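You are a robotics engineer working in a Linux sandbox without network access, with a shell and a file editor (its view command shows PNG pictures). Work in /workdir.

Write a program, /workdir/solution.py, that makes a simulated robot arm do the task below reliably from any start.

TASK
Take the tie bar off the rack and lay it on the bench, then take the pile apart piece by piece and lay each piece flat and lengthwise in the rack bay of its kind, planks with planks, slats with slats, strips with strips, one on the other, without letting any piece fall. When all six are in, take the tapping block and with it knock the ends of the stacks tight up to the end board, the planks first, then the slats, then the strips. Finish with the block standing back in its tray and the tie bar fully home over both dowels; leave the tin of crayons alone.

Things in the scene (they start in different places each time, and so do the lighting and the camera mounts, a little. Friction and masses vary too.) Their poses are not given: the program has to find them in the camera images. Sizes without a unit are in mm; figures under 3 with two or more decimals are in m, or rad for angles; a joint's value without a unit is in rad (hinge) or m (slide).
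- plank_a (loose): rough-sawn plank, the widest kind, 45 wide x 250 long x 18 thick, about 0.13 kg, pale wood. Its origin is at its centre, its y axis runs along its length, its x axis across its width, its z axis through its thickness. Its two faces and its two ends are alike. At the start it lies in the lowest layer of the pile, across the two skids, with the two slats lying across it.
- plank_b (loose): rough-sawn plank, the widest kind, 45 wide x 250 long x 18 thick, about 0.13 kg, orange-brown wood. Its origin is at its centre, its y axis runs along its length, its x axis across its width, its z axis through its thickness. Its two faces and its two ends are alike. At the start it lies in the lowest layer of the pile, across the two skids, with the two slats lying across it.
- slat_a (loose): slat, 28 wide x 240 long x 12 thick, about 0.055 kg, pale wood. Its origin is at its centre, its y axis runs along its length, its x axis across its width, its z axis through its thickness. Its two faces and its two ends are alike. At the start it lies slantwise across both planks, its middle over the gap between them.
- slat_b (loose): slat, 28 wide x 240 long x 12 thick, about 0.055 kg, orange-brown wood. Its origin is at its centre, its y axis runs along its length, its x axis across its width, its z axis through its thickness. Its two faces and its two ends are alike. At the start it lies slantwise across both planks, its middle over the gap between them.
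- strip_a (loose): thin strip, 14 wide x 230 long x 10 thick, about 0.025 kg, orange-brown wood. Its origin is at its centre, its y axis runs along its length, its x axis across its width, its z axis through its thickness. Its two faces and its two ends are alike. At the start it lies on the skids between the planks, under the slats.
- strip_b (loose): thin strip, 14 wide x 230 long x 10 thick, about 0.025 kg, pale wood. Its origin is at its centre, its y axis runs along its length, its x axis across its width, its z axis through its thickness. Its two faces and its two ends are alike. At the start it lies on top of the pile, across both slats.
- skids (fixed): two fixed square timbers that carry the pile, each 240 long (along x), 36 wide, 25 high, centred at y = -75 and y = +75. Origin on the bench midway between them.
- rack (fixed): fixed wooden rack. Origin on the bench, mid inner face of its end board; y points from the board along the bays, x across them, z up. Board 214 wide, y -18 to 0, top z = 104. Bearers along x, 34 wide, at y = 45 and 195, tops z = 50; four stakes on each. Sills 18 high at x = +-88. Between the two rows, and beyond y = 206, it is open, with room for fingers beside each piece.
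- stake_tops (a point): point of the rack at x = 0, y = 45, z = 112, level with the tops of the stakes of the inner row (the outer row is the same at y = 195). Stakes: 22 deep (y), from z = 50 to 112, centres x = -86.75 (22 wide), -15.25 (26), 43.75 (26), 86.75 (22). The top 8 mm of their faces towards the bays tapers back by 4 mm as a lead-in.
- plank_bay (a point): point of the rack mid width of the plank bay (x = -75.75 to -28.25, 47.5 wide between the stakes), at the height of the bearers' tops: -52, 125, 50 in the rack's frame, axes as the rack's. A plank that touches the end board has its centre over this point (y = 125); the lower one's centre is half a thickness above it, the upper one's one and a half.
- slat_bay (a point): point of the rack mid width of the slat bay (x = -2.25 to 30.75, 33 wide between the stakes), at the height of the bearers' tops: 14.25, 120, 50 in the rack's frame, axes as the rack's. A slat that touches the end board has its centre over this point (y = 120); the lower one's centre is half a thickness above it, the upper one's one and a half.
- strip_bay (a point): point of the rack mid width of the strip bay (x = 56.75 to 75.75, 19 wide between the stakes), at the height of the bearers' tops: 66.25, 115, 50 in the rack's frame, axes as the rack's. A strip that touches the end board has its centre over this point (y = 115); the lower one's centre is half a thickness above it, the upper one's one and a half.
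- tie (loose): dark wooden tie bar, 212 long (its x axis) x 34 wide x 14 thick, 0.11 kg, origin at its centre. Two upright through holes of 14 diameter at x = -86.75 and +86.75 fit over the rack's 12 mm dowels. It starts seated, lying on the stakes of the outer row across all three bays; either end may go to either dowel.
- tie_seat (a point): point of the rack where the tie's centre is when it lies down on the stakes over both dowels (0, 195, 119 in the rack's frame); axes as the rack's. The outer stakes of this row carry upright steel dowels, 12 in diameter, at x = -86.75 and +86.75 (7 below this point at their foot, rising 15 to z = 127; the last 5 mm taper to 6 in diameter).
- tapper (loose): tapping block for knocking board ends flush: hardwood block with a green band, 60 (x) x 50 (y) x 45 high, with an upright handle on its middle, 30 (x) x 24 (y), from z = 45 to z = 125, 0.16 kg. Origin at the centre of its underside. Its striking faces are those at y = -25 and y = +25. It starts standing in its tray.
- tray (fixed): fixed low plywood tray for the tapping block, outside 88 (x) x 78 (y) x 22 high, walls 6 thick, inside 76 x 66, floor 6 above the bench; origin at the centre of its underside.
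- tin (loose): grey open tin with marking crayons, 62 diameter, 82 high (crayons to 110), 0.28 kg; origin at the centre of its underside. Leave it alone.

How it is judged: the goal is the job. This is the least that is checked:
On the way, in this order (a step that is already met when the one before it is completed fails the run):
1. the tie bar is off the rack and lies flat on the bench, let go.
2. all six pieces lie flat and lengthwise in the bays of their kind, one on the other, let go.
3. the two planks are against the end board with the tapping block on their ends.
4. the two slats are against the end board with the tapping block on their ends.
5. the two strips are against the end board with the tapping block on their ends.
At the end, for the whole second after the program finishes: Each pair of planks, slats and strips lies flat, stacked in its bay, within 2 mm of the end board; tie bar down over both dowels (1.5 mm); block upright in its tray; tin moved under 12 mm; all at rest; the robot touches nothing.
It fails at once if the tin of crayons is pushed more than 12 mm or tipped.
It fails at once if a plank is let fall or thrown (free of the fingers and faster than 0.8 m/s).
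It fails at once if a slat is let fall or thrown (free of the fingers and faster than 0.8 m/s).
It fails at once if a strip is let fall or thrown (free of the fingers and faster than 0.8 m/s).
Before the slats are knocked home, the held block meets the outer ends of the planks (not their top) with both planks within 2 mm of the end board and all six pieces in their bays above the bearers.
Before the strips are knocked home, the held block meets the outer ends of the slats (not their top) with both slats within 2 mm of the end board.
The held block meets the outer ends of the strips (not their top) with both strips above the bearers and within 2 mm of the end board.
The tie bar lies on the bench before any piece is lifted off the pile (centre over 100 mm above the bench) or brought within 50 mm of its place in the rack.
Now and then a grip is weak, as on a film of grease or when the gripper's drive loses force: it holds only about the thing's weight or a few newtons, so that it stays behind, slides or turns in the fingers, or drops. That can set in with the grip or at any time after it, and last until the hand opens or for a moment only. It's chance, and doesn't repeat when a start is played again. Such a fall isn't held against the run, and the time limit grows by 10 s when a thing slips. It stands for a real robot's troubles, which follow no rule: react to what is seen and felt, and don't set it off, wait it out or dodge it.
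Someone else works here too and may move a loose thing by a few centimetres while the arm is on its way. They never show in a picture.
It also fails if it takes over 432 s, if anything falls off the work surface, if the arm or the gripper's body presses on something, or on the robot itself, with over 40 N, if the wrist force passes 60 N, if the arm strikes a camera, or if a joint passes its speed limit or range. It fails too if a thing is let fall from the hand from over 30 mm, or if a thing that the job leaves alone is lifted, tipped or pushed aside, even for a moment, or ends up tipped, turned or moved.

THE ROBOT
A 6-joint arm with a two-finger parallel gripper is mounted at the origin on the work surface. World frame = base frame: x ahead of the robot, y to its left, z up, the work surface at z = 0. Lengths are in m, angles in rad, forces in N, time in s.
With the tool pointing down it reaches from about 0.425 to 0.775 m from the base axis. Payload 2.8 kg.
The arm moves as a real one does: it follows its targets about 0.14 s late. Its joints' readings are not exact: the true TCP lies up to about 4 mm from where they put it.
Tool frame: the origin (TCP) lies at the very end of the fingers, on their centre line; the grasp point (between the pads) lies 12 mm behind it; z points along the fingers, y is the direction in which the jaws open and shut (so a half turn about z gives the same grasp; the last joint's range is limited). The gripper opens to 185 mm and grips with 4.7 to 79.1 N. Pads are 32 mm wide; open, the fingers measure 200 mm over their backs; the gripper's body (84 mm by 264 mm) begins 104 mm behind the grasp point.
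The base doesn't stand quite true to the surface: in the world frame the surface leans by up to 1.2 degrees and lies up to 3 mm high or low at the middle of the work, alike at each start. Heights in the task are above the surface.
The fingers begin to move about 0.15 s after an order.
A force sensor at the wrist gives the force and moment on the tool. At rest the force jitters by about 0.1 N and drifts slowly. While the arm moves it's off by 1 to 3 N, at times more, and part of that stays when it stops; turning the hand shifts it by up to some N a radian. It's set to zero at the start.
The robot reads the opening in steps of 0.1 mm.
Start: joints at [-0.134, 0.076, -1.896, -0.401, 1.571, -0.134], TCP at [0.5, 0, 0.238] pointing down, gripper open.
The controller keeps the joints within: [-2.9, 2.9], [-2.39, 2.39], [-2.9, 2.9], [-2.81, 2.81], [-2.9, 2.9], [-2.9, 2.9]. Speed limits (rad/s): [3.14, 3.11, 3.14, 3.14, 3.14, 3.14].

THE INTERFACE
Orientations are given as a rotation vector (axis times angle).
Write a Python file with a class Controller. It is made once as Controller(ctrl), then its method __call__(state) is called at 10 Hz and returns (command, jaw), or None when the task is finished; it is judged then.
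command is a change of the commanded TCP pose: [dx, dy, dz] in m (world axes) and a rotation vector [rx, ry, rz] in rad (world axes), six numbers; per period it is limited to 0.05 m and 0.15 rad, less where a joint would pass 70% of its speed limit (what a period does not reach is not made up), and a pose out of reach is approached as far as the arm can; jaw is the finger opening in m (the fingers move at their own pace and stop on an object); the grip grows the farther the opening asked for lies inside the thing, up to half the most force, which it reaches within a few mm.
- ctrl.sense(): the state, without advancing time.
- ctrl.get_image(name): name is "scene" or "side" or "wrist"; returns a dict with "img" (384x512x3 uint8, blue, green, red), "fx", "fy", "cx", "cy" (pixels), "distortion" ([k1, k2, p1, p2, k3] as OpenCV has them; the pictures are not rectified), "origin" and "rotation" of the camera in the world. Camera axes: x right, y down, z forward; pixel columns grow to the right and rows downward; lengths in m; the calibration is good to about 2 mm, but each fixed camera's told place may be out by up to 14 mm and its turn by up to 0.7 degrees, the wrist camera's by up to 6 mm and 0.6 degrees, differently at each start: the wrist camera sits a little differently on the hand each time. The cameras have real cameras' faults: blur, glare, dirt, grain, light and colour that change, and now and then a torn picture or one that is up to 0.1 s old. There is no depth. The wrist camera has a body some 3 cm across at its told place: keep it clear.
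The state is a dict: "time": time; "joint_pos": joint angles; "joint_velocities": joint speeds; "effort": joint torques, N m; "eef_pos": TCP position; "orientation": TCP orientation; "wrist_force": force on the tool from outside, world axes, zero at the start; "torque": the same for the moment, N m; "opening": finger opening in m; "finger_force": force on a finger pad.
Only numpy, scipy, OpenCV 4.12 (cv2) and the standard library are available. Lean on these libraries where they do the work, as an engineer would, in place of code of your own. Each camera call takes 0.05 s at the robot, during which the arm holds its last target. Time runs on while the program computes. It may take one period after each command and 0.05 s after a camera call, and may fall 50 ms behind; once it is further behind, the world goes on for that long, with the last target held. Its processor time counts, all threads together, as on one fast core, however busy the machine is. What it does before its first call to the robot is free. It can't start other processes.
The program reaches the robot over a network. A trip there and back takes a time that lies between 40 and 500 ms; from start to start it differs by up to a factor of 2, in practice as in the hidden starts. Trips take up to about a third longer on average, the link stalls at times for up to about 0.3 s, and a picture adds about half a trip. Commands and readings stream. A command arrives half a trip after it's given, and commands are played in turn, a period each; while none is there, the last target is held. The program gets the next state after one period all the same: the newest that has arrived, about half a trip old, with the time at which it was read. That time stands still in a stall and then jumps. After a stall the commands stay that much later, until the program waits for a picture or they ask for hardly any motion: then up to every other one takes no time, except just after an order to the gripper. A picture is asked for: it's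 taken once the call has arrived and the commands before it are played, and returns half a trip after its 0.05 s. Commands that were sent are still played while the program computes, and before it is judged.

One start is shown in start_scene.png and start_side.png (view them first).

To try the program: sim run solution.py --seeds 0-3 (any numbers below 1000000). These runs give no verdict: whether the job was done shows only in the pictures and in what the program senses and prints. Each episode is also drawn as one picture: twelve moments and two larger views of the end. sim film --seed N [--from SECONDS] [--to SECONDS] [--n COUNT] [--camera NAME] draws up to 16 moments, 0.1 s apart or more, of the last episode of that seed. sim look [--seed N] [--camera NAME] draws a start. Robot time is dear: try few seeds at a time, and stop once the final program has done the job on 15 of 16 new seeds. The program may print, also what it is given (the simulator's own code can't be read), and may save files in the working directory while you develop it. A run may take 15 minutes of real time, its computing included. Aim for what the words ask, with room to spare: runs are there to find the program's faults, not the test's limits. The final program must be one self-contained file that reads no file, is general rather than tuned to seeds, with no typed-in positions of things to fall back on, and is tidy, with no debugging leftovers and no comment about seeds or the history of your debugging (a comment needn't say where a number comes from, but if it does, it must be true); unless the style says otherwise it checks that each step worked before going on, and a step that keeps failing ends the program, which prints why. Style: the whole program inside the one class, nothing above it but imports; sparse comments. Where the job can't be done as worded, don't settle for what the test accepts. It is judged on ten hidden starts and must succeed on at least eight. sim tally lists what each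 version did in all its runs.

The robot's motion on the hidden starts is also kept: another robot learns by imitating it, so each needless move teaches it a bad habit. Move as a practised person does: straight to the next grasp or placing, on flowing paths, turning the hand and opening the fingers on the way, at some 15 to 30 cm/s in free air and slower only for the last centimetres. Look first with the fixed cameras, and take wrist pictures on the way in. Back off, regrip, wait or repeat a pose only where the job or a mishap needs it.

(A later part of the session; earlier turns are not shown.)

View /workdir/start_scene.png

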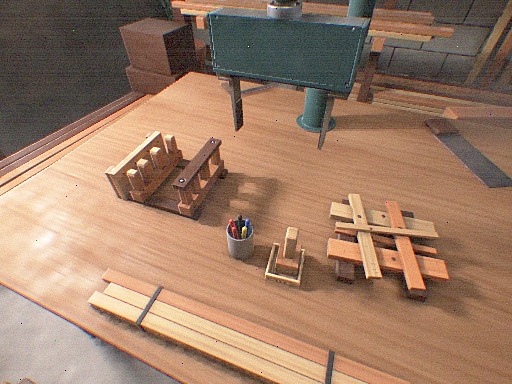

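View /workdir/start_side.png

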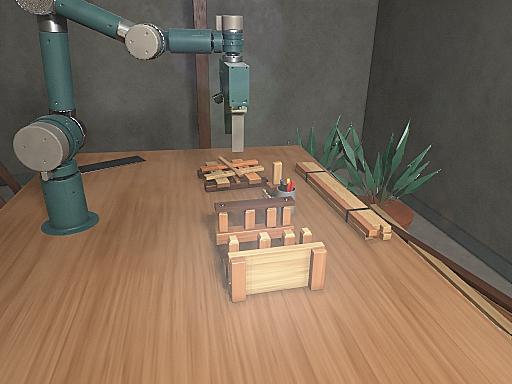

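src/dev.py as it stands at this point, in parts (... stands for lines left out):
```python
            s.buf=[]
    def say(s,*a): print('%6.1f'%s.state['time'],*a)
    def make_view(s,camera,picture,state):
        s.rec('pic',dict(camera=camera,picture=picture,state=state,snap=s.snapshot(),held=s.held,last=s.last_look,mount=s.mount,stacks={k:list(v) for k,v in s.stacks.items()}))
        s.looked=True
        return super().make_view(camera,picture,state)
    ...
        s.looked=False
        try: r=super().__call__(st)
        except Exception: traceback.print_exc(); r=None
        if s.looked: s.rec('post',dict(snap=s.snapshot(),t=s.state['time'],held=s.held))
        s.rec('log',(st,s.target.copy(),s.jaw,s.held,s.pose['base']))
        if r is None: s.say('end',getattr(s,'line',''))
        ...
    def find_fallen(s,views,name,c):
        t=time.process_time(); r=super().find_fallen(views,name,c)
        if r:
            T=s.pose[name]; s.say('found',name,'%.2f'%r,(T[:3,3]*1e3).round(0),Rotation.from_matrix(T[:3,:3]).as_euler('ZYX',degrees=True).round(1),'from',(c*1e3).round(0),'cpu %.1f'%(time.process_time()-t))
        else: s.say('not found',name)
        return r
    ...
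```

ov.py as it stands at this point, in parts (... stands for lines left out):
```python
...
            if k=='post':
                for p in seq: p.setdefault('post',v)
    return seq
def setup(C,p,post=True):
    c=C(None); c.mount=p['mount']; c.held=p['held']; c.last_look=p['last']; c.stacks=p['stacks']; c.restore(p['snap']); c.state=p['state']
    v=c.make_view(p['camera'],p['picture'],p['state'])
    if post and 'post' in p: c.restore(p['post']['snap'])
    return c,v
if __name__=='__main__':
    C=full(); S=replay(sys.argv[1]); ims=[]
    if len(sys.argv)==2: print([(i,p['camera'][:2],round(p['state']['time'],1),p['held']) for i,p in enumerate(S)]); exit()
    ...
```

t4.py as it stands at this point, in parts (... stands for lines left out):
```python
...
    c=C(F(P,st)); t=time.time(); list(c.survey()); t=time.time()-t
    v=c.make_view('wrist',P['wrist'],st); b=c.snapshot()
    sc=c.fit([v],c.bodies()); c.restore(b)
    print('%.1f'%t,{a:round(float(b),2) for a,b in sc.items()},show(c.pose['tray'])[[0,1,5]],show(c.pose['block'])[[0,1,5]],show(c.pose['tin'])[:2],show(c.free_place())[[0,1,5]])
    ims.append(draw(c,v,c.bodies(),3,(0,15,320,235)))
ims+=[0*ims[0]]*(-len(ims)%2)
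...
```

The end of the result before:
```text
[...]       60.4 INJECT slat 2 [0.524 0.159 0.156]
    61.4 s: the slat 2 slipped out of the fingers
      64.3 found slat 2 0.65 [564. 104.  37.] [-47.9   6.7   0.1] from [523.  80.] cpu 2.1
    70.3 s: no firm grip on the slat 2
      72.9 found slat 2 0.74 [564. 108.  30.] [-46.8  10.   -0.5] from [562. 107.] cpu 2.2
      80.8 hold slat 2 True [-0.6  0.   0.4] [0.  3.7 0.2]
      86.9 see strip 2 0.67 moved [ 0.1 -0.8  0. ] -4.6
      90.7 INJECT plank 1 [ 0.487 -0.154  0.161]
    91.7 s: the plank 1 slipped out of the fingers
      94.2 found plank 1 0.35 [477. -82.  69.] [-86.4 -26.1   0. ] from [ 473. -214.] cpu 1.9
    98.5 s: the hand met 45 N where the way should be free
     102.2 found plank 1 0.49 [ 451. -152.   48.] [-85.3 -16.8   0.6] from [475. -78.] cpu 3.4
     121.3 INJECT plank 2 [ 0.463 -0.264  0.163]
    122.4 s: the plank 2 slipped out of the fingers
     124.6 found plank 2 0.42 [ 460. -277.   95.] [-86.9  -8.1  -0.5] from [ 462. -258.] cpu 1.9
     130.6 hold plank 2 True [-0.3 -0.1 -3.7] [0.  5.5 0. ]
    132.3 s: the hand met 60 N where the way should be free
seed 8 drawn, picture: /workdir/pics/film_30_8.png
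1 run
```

```bash
cd /workdir; python3 ov.py d/run_9982_1816.pkl
```

```text
[(0, 'wr', 0.3, None), (1, 'sc', 0.8, None), (2, 'wr', 4.6, None), (3, 'wr', 9.6, 'tie'), (4, 'wr', 14.4, None), (5, 'wr', 20.9, None), (6, 'sc', 21.2, None), (7, 'wr', 24.1, None), (8, 'wr', 28.6, 'strip 1'), (9, 'wr', 35.4, None), (10, 'wr', 41.8, None), (11, 'sc', 42.3, None), (12, 'wr', 46.2, None), (13, 'wr', 50.6, 'slat 1'), (14, 'wr', 57.8, None), (15, 'wr', 63.9, None), (16, 'sc', 64.3, None), (17, 'wr', 67.6, None), (18, 'wr', 72.5, None), (19, 'sc', 72.9, None), (20, 'wr', 76.0, None), (21, 'wr', 80.8, 'slat 2'), (22, 'wr', 86.9, None), (23, 'wr', 93.8, None), (24, 'sc', 94.2, None), (25, 'wr', 97.3, None), (26, 'wr', 101.9, None), (27, 'sc', 102.2, None), (28, 'wr', 107.0, None), (29, 'wr', 110.8, 'plank 1'), (30, 'wr', 117.0, None), (31, 'wr', 122.4, 'plank 2'), (32, 'wr', 124.2, None), (33, 'sc', 124.6, None), (34, 'wr', 127.5, None), (35, 'wr', 130.6, 'plank 2')]
```

```bash
cd /workdir; python3 ov.py d/run_9982_1816.pkl 15 16 17 20 23 24 25 26; cp pics/a.png pics/b.png; python3 ov.py d/run_9982_1816.pkl 27 28 32 33 34 35;  python3 tl.py d/run_9982_1816.pkl 130.6 133 | awk 'NR%2==0'; python3 tl.py d/run_9982_1816.pkl 68 70.3 | awk 'NR%2==0'
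```

View /workdir/pics/b.png

View /workdir/pics/a.png

```text
130.81 [ 461.1 -272.4  134.0] [ 460.8 -272.1  144.9] F [-0.5  1.5 -1.4] jaw 44.7 46.3 ff 38.5 plank 2
131.03 [ 461.2 -272.5  122.3] [ 460.9 -272.1  145.0] F [-0.4  1.6 -1.4] jaw 44.7 46.3 ff 38.5 plank 2
131.22 [ 461.2 -272.5  113.6] [ 463.5 -277.3  145.0] F [-0.6 -0.3  0.1] jaw 44.7 46.3 ff 38.5 plank 2
131.40 [ 461.2 -272.5  102.0] [ 461.8 -275.1  130.4] F [ 0.4  1.7 -1.9] jaw 44.7 46.3 ff 38.5 plank 2
131.61 [ 461.2 -272.5   86.7] [ 462.1 -275.1  120.6] F [ 0.4  1.1 -1.9] jaw 44.7 46.3 ff 38.5 plank 2
131.83 [ 461.2 -272.5   78.1] [ 461.1 -274.4  107.5] F [-6.8  1.9  3.9] jaw 44.7 46.3 ff 39.0 plank 2
132.03 [ 461.2 -272.5   76.1] [ 460.8 -274.2   94.7] F [-8.5  0.2  5.5] jaw 44.7 46.3 ff 38.8 plank 2
132.19 [ 461.2 -272.5   76.1] [ 460.8 -274.5   85.9] F [-13.0   2.7  13.7] jaw 44.7 46.3 ff 39.8 plank 2
68.08 [570.5  97.0  44.4] [565.3 103.5  93.1] F [-0.9  1.3  1.2] jaw 46.0 46.0 ff 0.0 None
68.27 [569.8  97.8  35.3] [569.6  99.8  76.6] F [ 0.6  2.7 -0.2] jaw 46.0 46.0 ff 0.0 None
68.41 [569.6  98.0  33.2] [570.5  97.4  56.0] F [ 1.2  0.4 -0.8] jaw 22.0 46.0 ff 0.0 None
68.62 [569.6  98.0  33.2] [569.5  97.1  39.4] F [-0.2  0.9 -1.2] jaw 22.0 46.0 ff 0.0 None
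68.88 [569.6  98.0  33.2] [569.8  96.9  33.9] F [-0.7  0.4 -0.3] jaw 22.0 46.0 ff 0.0 None
69.07 [569.6  98.0  33.2] [570.0  96.8  33.5] F [-0.1  1.0  0.0] jaw 22.0 24.8 ff 0.0 None
69.28 [569.6  98.0  33.2] [569.9  97.3  33.5] F [-0.8  0.5  0.1] jaw 22.0 22.0 ff 0.1 None
69.47 [569.6  98.0  33.2] [569.8  97.8  33.4] F [-0.6  0.7  0.2] jaw 22.0 22.0 ff 0.1 None
69.67 [569.6  98.0  33.2] [569.7  98.0  33.2] F [-0.5  0.5  0.2] jaw 22.0 22.0 ff 0.2 None
69.86 [569.6  98.0  33.2] [569.7  98.0  33.2] F [-0.4  0.4  0.4] jaw 22.0 22.0 ff 0.2 None
70.06 [569.6  98.0  33.2] [569.7  98.0  33.2] F [-0.3  0.4  0.4] jaw 22.0 22.0 ff 0.2 None
70.27 [569.6  98.0  33.2] [569.7  98.0  33.2] F [-0.5  0.4  0.4] jaw 42.0 22.0 ff 0.2 None
```

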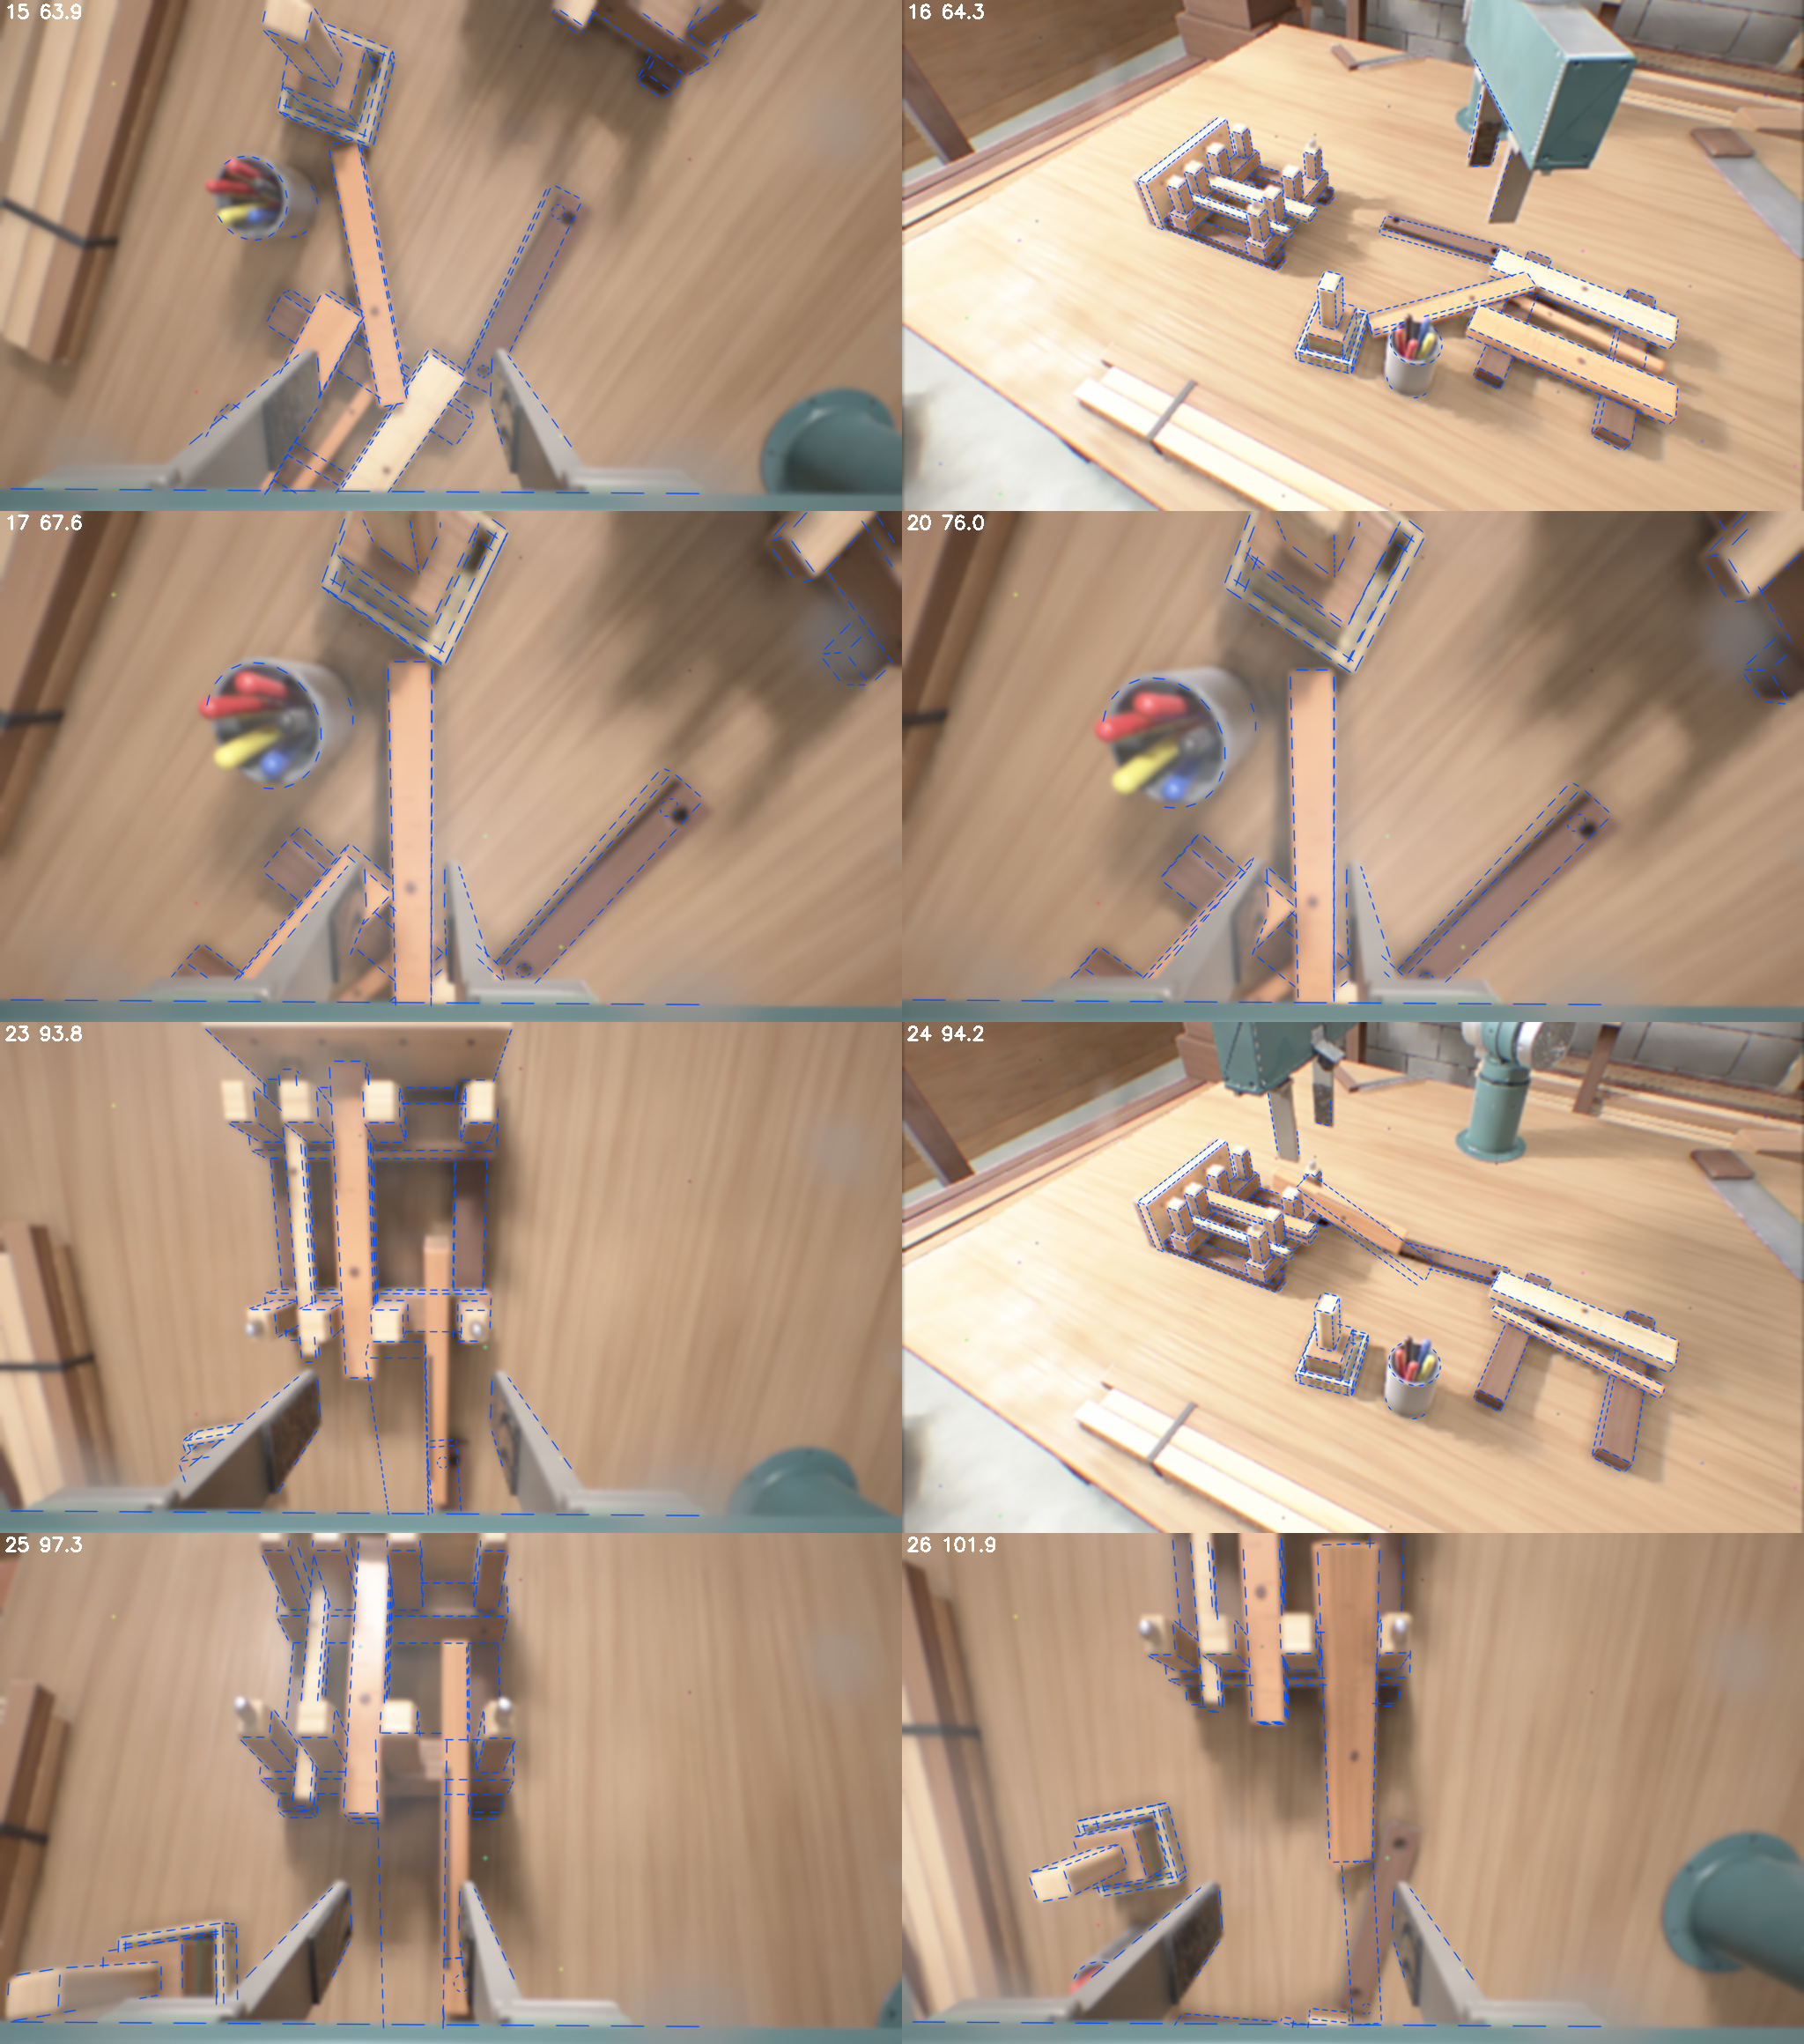

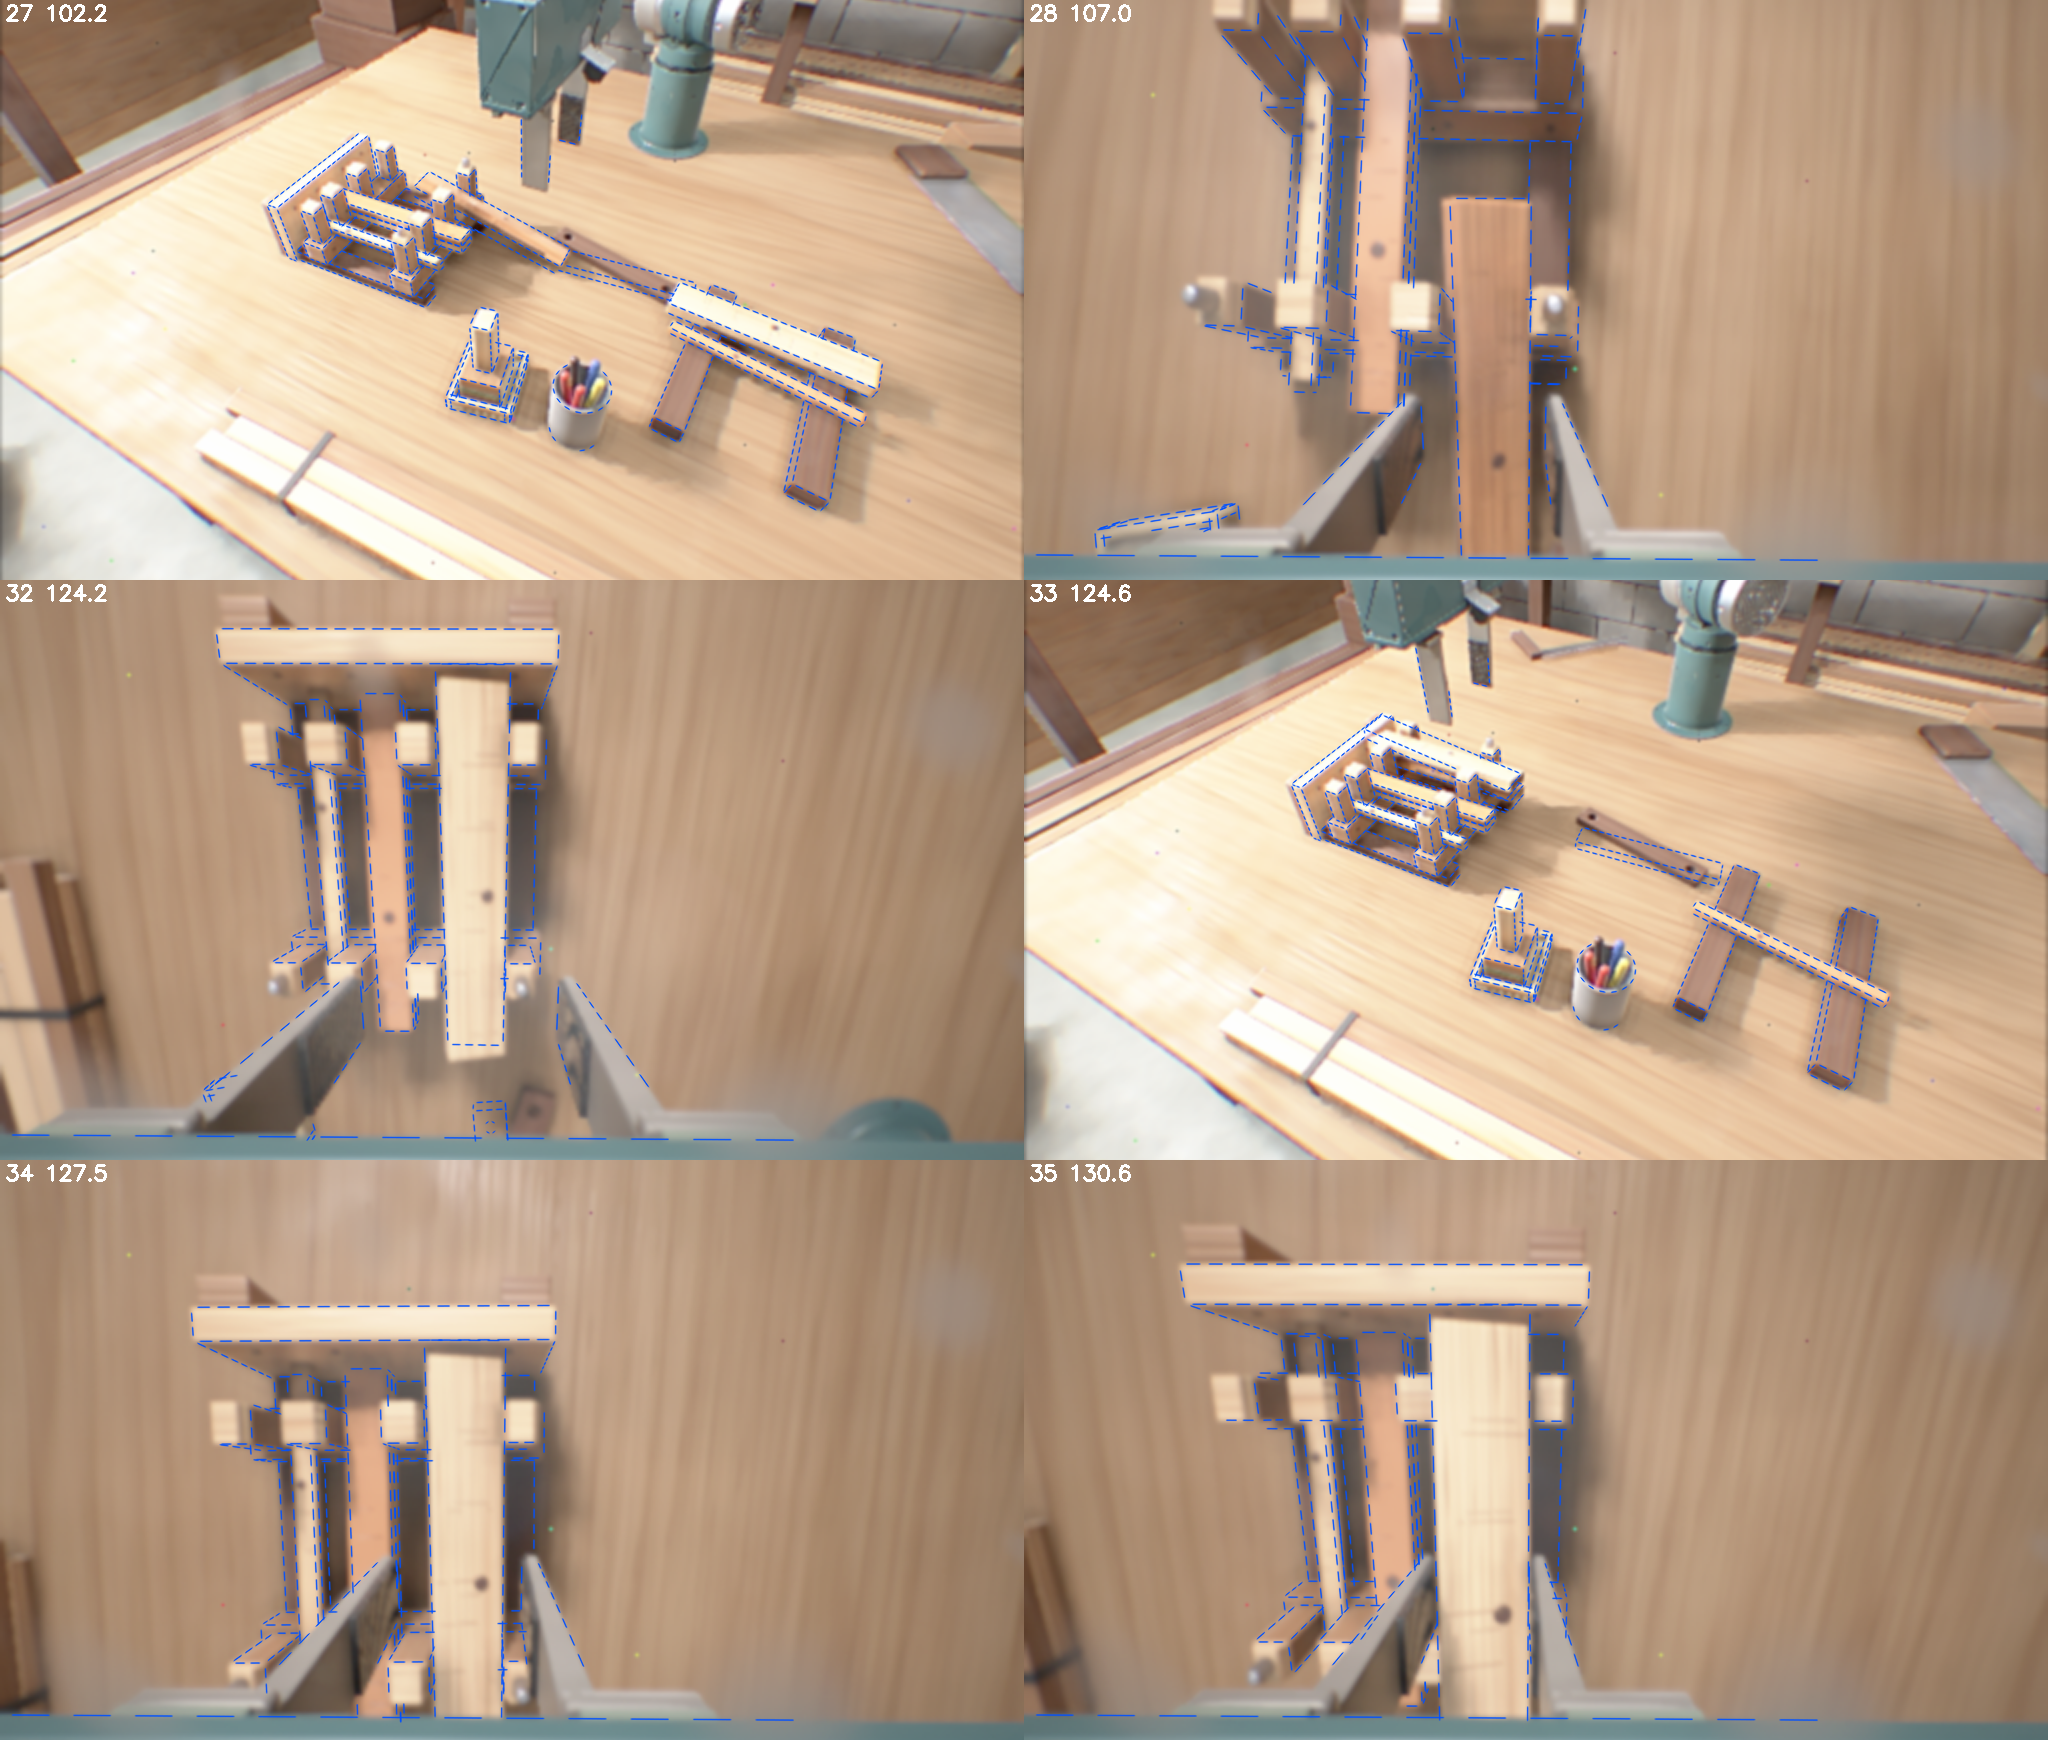

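```bash
cd /workdir; python3 - <<'E'
from ed import *
H.rep('''        self.names = ["base", "wrist", "scene", "side", *self.models]
''','''        self.size = {}
        for name in ("tie", *self.PILE):
            self.turn_model(name, False)
        self.names = ["base", "wrist", "scene", *self.models]
''')
H.rep('''        for camera in ("scene", "side"):
            self.put(camera, np.eye(4), (.008,) * 3 + (.007,) * 3)
''','''        self.put("scene", np.eye(4), (.008,) * 3 + (.007,) * 3)
''')
H.rep("self.fallen = set()","self.fallen = {}")
V.cut("        def circle(","        stakes = [","")
V.rep("    def build_models(self):\n",'''    @staticmethod
    def circle(centre, radius, sides):
        angles = np.linspace(0, 2 * np.pi, sides + 1)
        return list(itertools.pairwise(centre + radius * np.c_[np.cos(angles), np.sin(angles), 0 * angles]))

    def build_models(self):
''')
V.rep("lines=circle((0, 0, 0), 31.4, 16) + circle(","lines=self.circle((0, 0, 0), 31.4, 16) + self.circle(")
V.cut('        for name in ("tie", *self.PILE):',"    # ---- the filter",'''        return models

    def turn_model(self, name, on_edge):
        """Model a long thing as lying flat or as standing on its edge."""
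        length, width, thickness = self.SIZE[self.kind(name)]
        self.size[name] = (length, thickness, width) if on_edge else (length, width, thickness)
        holes = [e for x in (-86.75, 86.75) for e in self.circle((x, 0, 7), 7.3, 6) if name == "tie" and not on_edge]
        self.models[name] = self.model([np.outer(self.size[name], (-500, 500)).ravel()], lines=holes)

    def on_edge(self, name):
        return name in self.size and self.size[name][2] > self.size[name][1]

''')
V.rep("length, width, _ = self.SIZE[self.kind(name)]","length, width, thickness = self.size[name]")
V.rep("def lying(self, name, x, y, yaw, thickness)","def lying(self, name, x, y, yaw)")
V.rep("length, width, thickness = self.SIZE[self.kind(name)]\n        underside","length, width, thickness = self.size[name]\n        underside")
V.rep("            size = self.SIZE[self.kind(name)]\n","            size = self.size[name]\n")
V.cut("    def find_fallen(",None,'''    def polish(self, views, name, known, floor):
        """Try other heights, slopes and rolls about the pose of a thing that lies askew."""
        def option(pose):
            return [(name, pose, self.ASKEW)]

        score = self.choose(views, [name], [option(self.pose[name])], 2, 0, known)
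        for _ in range(2):
            start = score
            for stage in range(2):
                T = self.pose[name]
                sight = T[:3, 3] - self.camera_pose(views[0])[:3, 3]
                if stage == 0:
                    poses = [self.frame(sight / sight[2] * dz) @ T @ self.frame(rotvec=(0, slope, 0))
                             for dz in (-.014, -.007, 0, .007, .014) for slope in (-.06, 0, .06)]
                else:
                    poses = [T @ self.frame((x, 0, 0), rotvec=(roll, 0, 0)) for x in (-.008, 0, .008) for roll in (-.25, 0, .25)]
                poses = [p for p in poses if self.headroom(name, p) > -.008]
                score = max(score, self.choose(views, [name], map(option, poses), 0, score + .015, known))
            if score == start:
                break
        return score if score > floor else 0.

    def find_block(self, views, centre):
        known = self.other_edges(views, "block")
        found = self.rectangles(views, (.028, .022), .127, centre, (.12, .12), self.ANY_YAW[::4], count=8)
        options = [[("block", self.frame((x, y, .003), yaw), self.ASKEW)] for _, x, y, yaw in found]
        return self.choose(views, ["block"], options, 2, .33, known)

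    def find_fallen(self, views, name, centre):
        """Find a long thing, flat or on edge, level or leaning, by edges that nothing else explains."""
        known = self.other_edges(views, name)
        eye = self.camera_pose(views[0])[:3, 3]
        before = self.snapshot()
        best = 0., False, before
        for on_edge in (False, True):
            self.turn_model(name, on_edge)
            size, poses = self.size[name], []
            for top in np.add((0, .035, .07, .112), size[2]):
                for _, x, y, yaw in self.rectangles(views[:1], size, top, centre, (.15, .15), self.ANY_YAW, count=7):
                    sight = np.array([x, y, top]) - eye
                    pose = level = self.frame((x, y, top - size[2] / 2), yaw)
                    for _ in range(2):
                        pose = self.lying(name, *(eye + sight * (pose[2, 3] + size[2] / 2 - eye[2]) / sight[2])[:2], yaw)
                    for p in (pose, level):
                        ends = self.apply(p, [(-.1, 0, 0), (.1, 0, 0)])
                        if self.headroom(name, p) > -.007 and all(np.abs(ends - e).max() > .005 for _, e in poses):
                            poses.append((p, ends))
            if self.choose(views, [name], [[(name, p, self.ASKEW)] for p, _ in poses], 2, .15, known):
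                score = self.polish(views, name, known, .38) - .04 * on_edge
                if score > best[0]:
                    best = score, on_edge, self.snapshot()
            self.restore(before)
            if best[0] > .72:
                break
        self.turn_model(name, best[1])
        self.restore(best[2])
        return best[0]

''')
J.rep("_, width, thickness = self.SIZE[self.kind(name)]\n        best = None","_, width, thickness = self.size[name]\n        deepest = .37 * thickness if self.on_edge(name) else thickness - .003\n        best = None")
J.rep("depth = min(thickness - .003, (tips","depth = min(deepest, (tips")
J.rep('''                self.cov[self.slot(name), self.slot(name)] += np.diag(np.square(self.NUDGED))
                seen = self.choose([view], [name], [[]], 3, .3)
''','''                views, pose = [view, self.fallen[name]], self.pose[name]
                known = self.other_edges(views, name)
                self.put(name, pose, self.ASKEW)
                seen = self.polish(views, name, known, .33)
''')
J.rep('else self.SIZE[self.kind(name)][1]','else self.size[name][1]')
J.rep("abs(self.state[\"opening\"] - self.width) < .0012:","abs(self.state[\"opening\"] - self.width) < .003:")
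J.rep("        self.fallen.discard(name)\n\n    def holding","        self.fallen.pop(name, None)\n\n    def holding")
J.rep("                    self.fallen.discard(name)\n","                    self.fallen.pop(name, None)\n")
J.rep("self.jaw = self.width - self.LIGHT","self.jaw = max(self.width - self.LIGHT, self.state[\"opening\"] - self.LIGHT / 2)")
J.rep('self.jaw = self.width + (.026 if name == "block" else .012)','self.jaw = self.width + (.026 if name == "block" else .003 if self.on_edge(name) else .012)')
J.cut("    def bring_to_rack(","    def persist(",'''    def clear_height(self):
        """Carrying height that allows for the low end of a thing held aslant."""
        return self.CARRY_HEIGHT + .125 * abs((self.tool() @ self.pose[self.held])[2, 0]) + .03 * self.on_edge(self.held)

    def bring_to_rack(self, local):
        """Carry the held thing to above its place in the rack, coming in along the bays, and look at both."""
        rack, here = self.pose["rack"], self.tool()
        hover = self.raised(self.holding(rack @ local), to=.14)
        entry = self.frame(.17 * rack[:3, 1]) @ self.raised(hover, to=self.CARRY_HEIGHT)
        if self.held in self.PILE and (here[:3, 3] - entry[:3, 3]) @ rack[:3, 1] > .1:
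            yield from self.move(*((p, self.FAST) for p in (self.raised(here, to=self.clear_height()), entry, hover)))
        else:
            yield from self.travel(hover, self.clear_height())
        view = yield from self.see_rack()
        self.check_hold(view)
        if abs(self.state["opening"] - self.width) > .0008 or abs(self.pose[self.held][2, 0]) > .12:
            yield from self.lay_down()

    def lay_down(self):
        """Put a thing that is held askew or on edge down on the bench, leaning so that it settles flat."""
        name = self.held
        _, width, thickness = self.size[name]
        lean = max(.56, np.arctan2(width, thickness) + .09) if self.on_edge(name) else 0
        place = self.raised(self.free_place(name, (.51, .53, .55, .57)), to=(width * np.sin(lean) + thickness * np.cos(lean)) / 2)
        place = place @ self.frame(rotvec=(lean, 0, 0))
        height, upright = self.clear_height(), self.holding(self.frame(place[:3, 3], self.yaw(place)))
        yield from self.move(*((p, self.FAST) for p in (self.raised(self.tool(), to=height), self.raised(upright, to=height),
                                                        self.raised(self.holding(place), .03))))
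        yield from self.look()
        try:
            yield from self.set_down(place)
        finally:
            self.origin = None
        yield from self.move((self.tool() @ self.frame((0, 0, -.04)), .08))
        raise self.Mishap(f"the {name} was not flat in the fingers and has been laid on the bench")

''')
J.rep('''        try:
            yield from self.set_down(place)
        finally:
            self.origin = None
''','''        yield from self.set_down(place)
''')
J.rep('''                yield from deliver()
''','''                yield from self.lay_down() if self.on_edge(name) else deliver()
''')
J.cut("            views = [wrist, scene]\n            likely","    # ---- the steps",'''            views = [wrist, scene]
            if name == "block":
                likely = [p for p in (last, self.origin) if p is not None and p[2, 3] < .01]
            else:
                self.turn_model(name, False)
                likely = [p for p in (last, self.origin) if p is not None and self.headroom(name, p) < .008]
            likely = [p for p in likely if np.linalg.norm(p[:3, 3] - last[:3, 3]) < .05]
            bay = [self.place @ self.frame((x, 0, 0)) for x in (-.016, -.008, 0, .008) if self.place is not None
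                   and np.linalg.norm(self.place[:2, 3] - last[:2, 3]) < .06]
            if (self.choose(views, [name], [[(name, p, self.ASKEW)] for p in likely], 2, .6)
                    or (self.find_block(views, last[:2, 3]) if name == "block" else self.find_fallen(views, name, last[:2, 3]))
                    or self.choose(views, [name], [[(name, p, self.ASKEW)] for p in likely + bay], 2, .45)):
                self.settle(name, scene)
                return
        raise self.Stuck(f"cannot find the {name}")

    def settle(self, name, scene):
        """A thing found level on a level support has that support's height; any other counts as fallen askew."""
        T = self.pose[name]
        if name == "block":
            rest = self.frame((*T[:2, 3], .006 if self.block_is_home() else 0), self.yaw(T))
        else:
            rest = self.lying(name, *T[:2, 3], self.yaw(T))
        self.fallen[name] = scene
        if abs(rest[2, 3] - T[2, 3]) < .0045 and rest[2, 2] > .9999 and T[2, 2] > .997:
            self.put(name, self.frame(rest[:3, 3], self.yaw(T)), self.NUDGED)
            del self.fallen[name]
        elif name == "block":
            raise self.Stuck("the block does not stand upright")

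''')
J.cut("    def free_place(","    def lay_tie_aside",'''    def free_place(self, name, radii):
        """A free spot on the bench between pile and rack, as near to the base as there is room for."""
        middle = np.arctan2(*(self.apply(self.pose["rack"], self.SEAT) + self.pose["skids"][:3, 3])[1::-1])
        knocking = self.apply(self.pose["rack"], (self.BAY["plank"], .3, 0))
        length, _, thickness = self.size[name]
        best = None
        for radius, bearing in itertools.product(radii, middle + np.linspace(-.3, .3, 25)):
            place = self.frame(yaw=bearing) @ self.frame((radius, 0, thickness / 2), -np.pi / 2)
            line = self.apply(place, np.outer(np.linspace(-.47, .47, 9) * length, (1, 0, 0)))
            room = self.room(line, self.others(name)).min()
            if name == "tie":
                room = min(room, np.linalg.norm(line - knocking, axis=1).min() - .02)
            merit = min(room, .04) - (1 if name == "tie" else .1) * radius - .02 * abs(bearing - middle)
            if best is None or merit > best[0]:
                best = merit, place
        return best[1]

''')
J.rep("        place = self.free_place()\n","        place = self.free_place(\"tie\", (.425, .46, .5, .55))\n")
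J.rep('''lambda: self.lies_at("tie", self.free_place(), (.02, .02, .003)))''','''self.tie_is_aside)''')
J.rep('''    def bay(self''','''    def tie_is_aside(self):
        return self.lies_at("tie", self.free_place("tie", (.425, .46, .5, .55)), (.04, .02, .003))

    def bay(self''')
J.rep("return (np.abs(d[:3, 3]) < tolerance).all()","return not self.on_edge(name) and (np.abs(d[:3, 3]) < tolerance).all()")
J.rep("        height = max(here[2, 3] + .05, self.CARRY_HEIGHT)","        height = max(here[2, 3] + .05, self.clear_height())")
D.rep("s.say('found',name,","s.say('found',name,'EDGE'*s.on_edge(name),")
D.rep("held=s.held,last","size=dict(s.size),held=s.held,last"); D.rep("t=s.state['time'],held","size=dict(s.size),t=s.state['time'],held")
s=open('ov.py').read().replace("    return c,v\n","""    for n,z in (p['post'] if post and 'post' in p else p).get('size',{}).items(): c.turn_model(n,z[2]>z[1])
    return c,v
""").replace("c.stacks=p['stacks'];","c.stacks=p['stacks']; p=fix(p);")
s=s.replace("def setup(","""def fix(p):
    for q in (p,p.get('post')):
        if q and 'side' in q['snap'][0]:
            P,cv=q['snap']; del P['side']; k=np.r_[0:18,24:len(cv)]; q['snap']=(P,cv[np.ix_(k,k)])
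    return p
def setup(""")
open('ov.py','w').write(s)
E
sed -i 's/show(c.free_place())\[\[0,1,5\]\]/show(c.free_place("tie",(.425,.46,.5,.55)))[[0,1,5]]/' t4.py
sh build.sh; cat > t9.py <<'E'
from ov import *
C=full(); S=replay(sys.argv[1]); ims=[]
for a in sys.argv[2:]:
    i,n=a.split(':'); i=int(i); n=n.replace('_',' ')
    c,w=setup(C,S[i],False); c.target=w.tool; last=c.pose.pop(n); c.fit([w],c.HAND); c.orient(w); s=c.make_view('scene',S[i+1]['picture'],S[i+1]['state']); c.fit([s],['rack','skids','tray'],2)
    t=time.time(); r=c.find_fallen([w,s],n,last[:2,3])
    from scipy.spatial.transform import Rotation as R
    if r: T=c.pose[n]; print(a,'%.2f'%r,c.on_edge(n),T[:3,3]*1e3,R.from_matrix(T[:3,:3]).as_euler('ZYX',degrees=True).round(1),'%.1fs'%(time.time()-t))
    else: print(a,'none')
    ims.append(np.hstack([draw(c,w,[n] if r else ['rack'],2,(60,0,460,290)),draw(c,s,[n] if r else ['rack'],4,(110,100,370,245))]))
cv2.imwrite('pics/a.png',np.vstack(ims))
E
python3 t9.py d/run_9982_1816.pkl 15:slat_2 23:plank_1 26:plank_1 32:plank_2
```

View /workdir/pics/a.png

```text
15:slat_2 0.75 False [564.1053 106.1671  29.6827] [-47.3  10.    0.1] 2.9s
23:plank_1 0.68 True [ 448.9333 -149.3732   62.6659] [-86.1 -12.3  -1.3] 6.6s
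26:plank_1 0.56 False [ 451.7258 -150.3887   55.8592] [-84.7 -17.   33.9] 6.1s
32:plank_2 0.71 False [ 461.0476 -272.083    90.7167] [-86.5  -0.5  12.2] 6.9s
```

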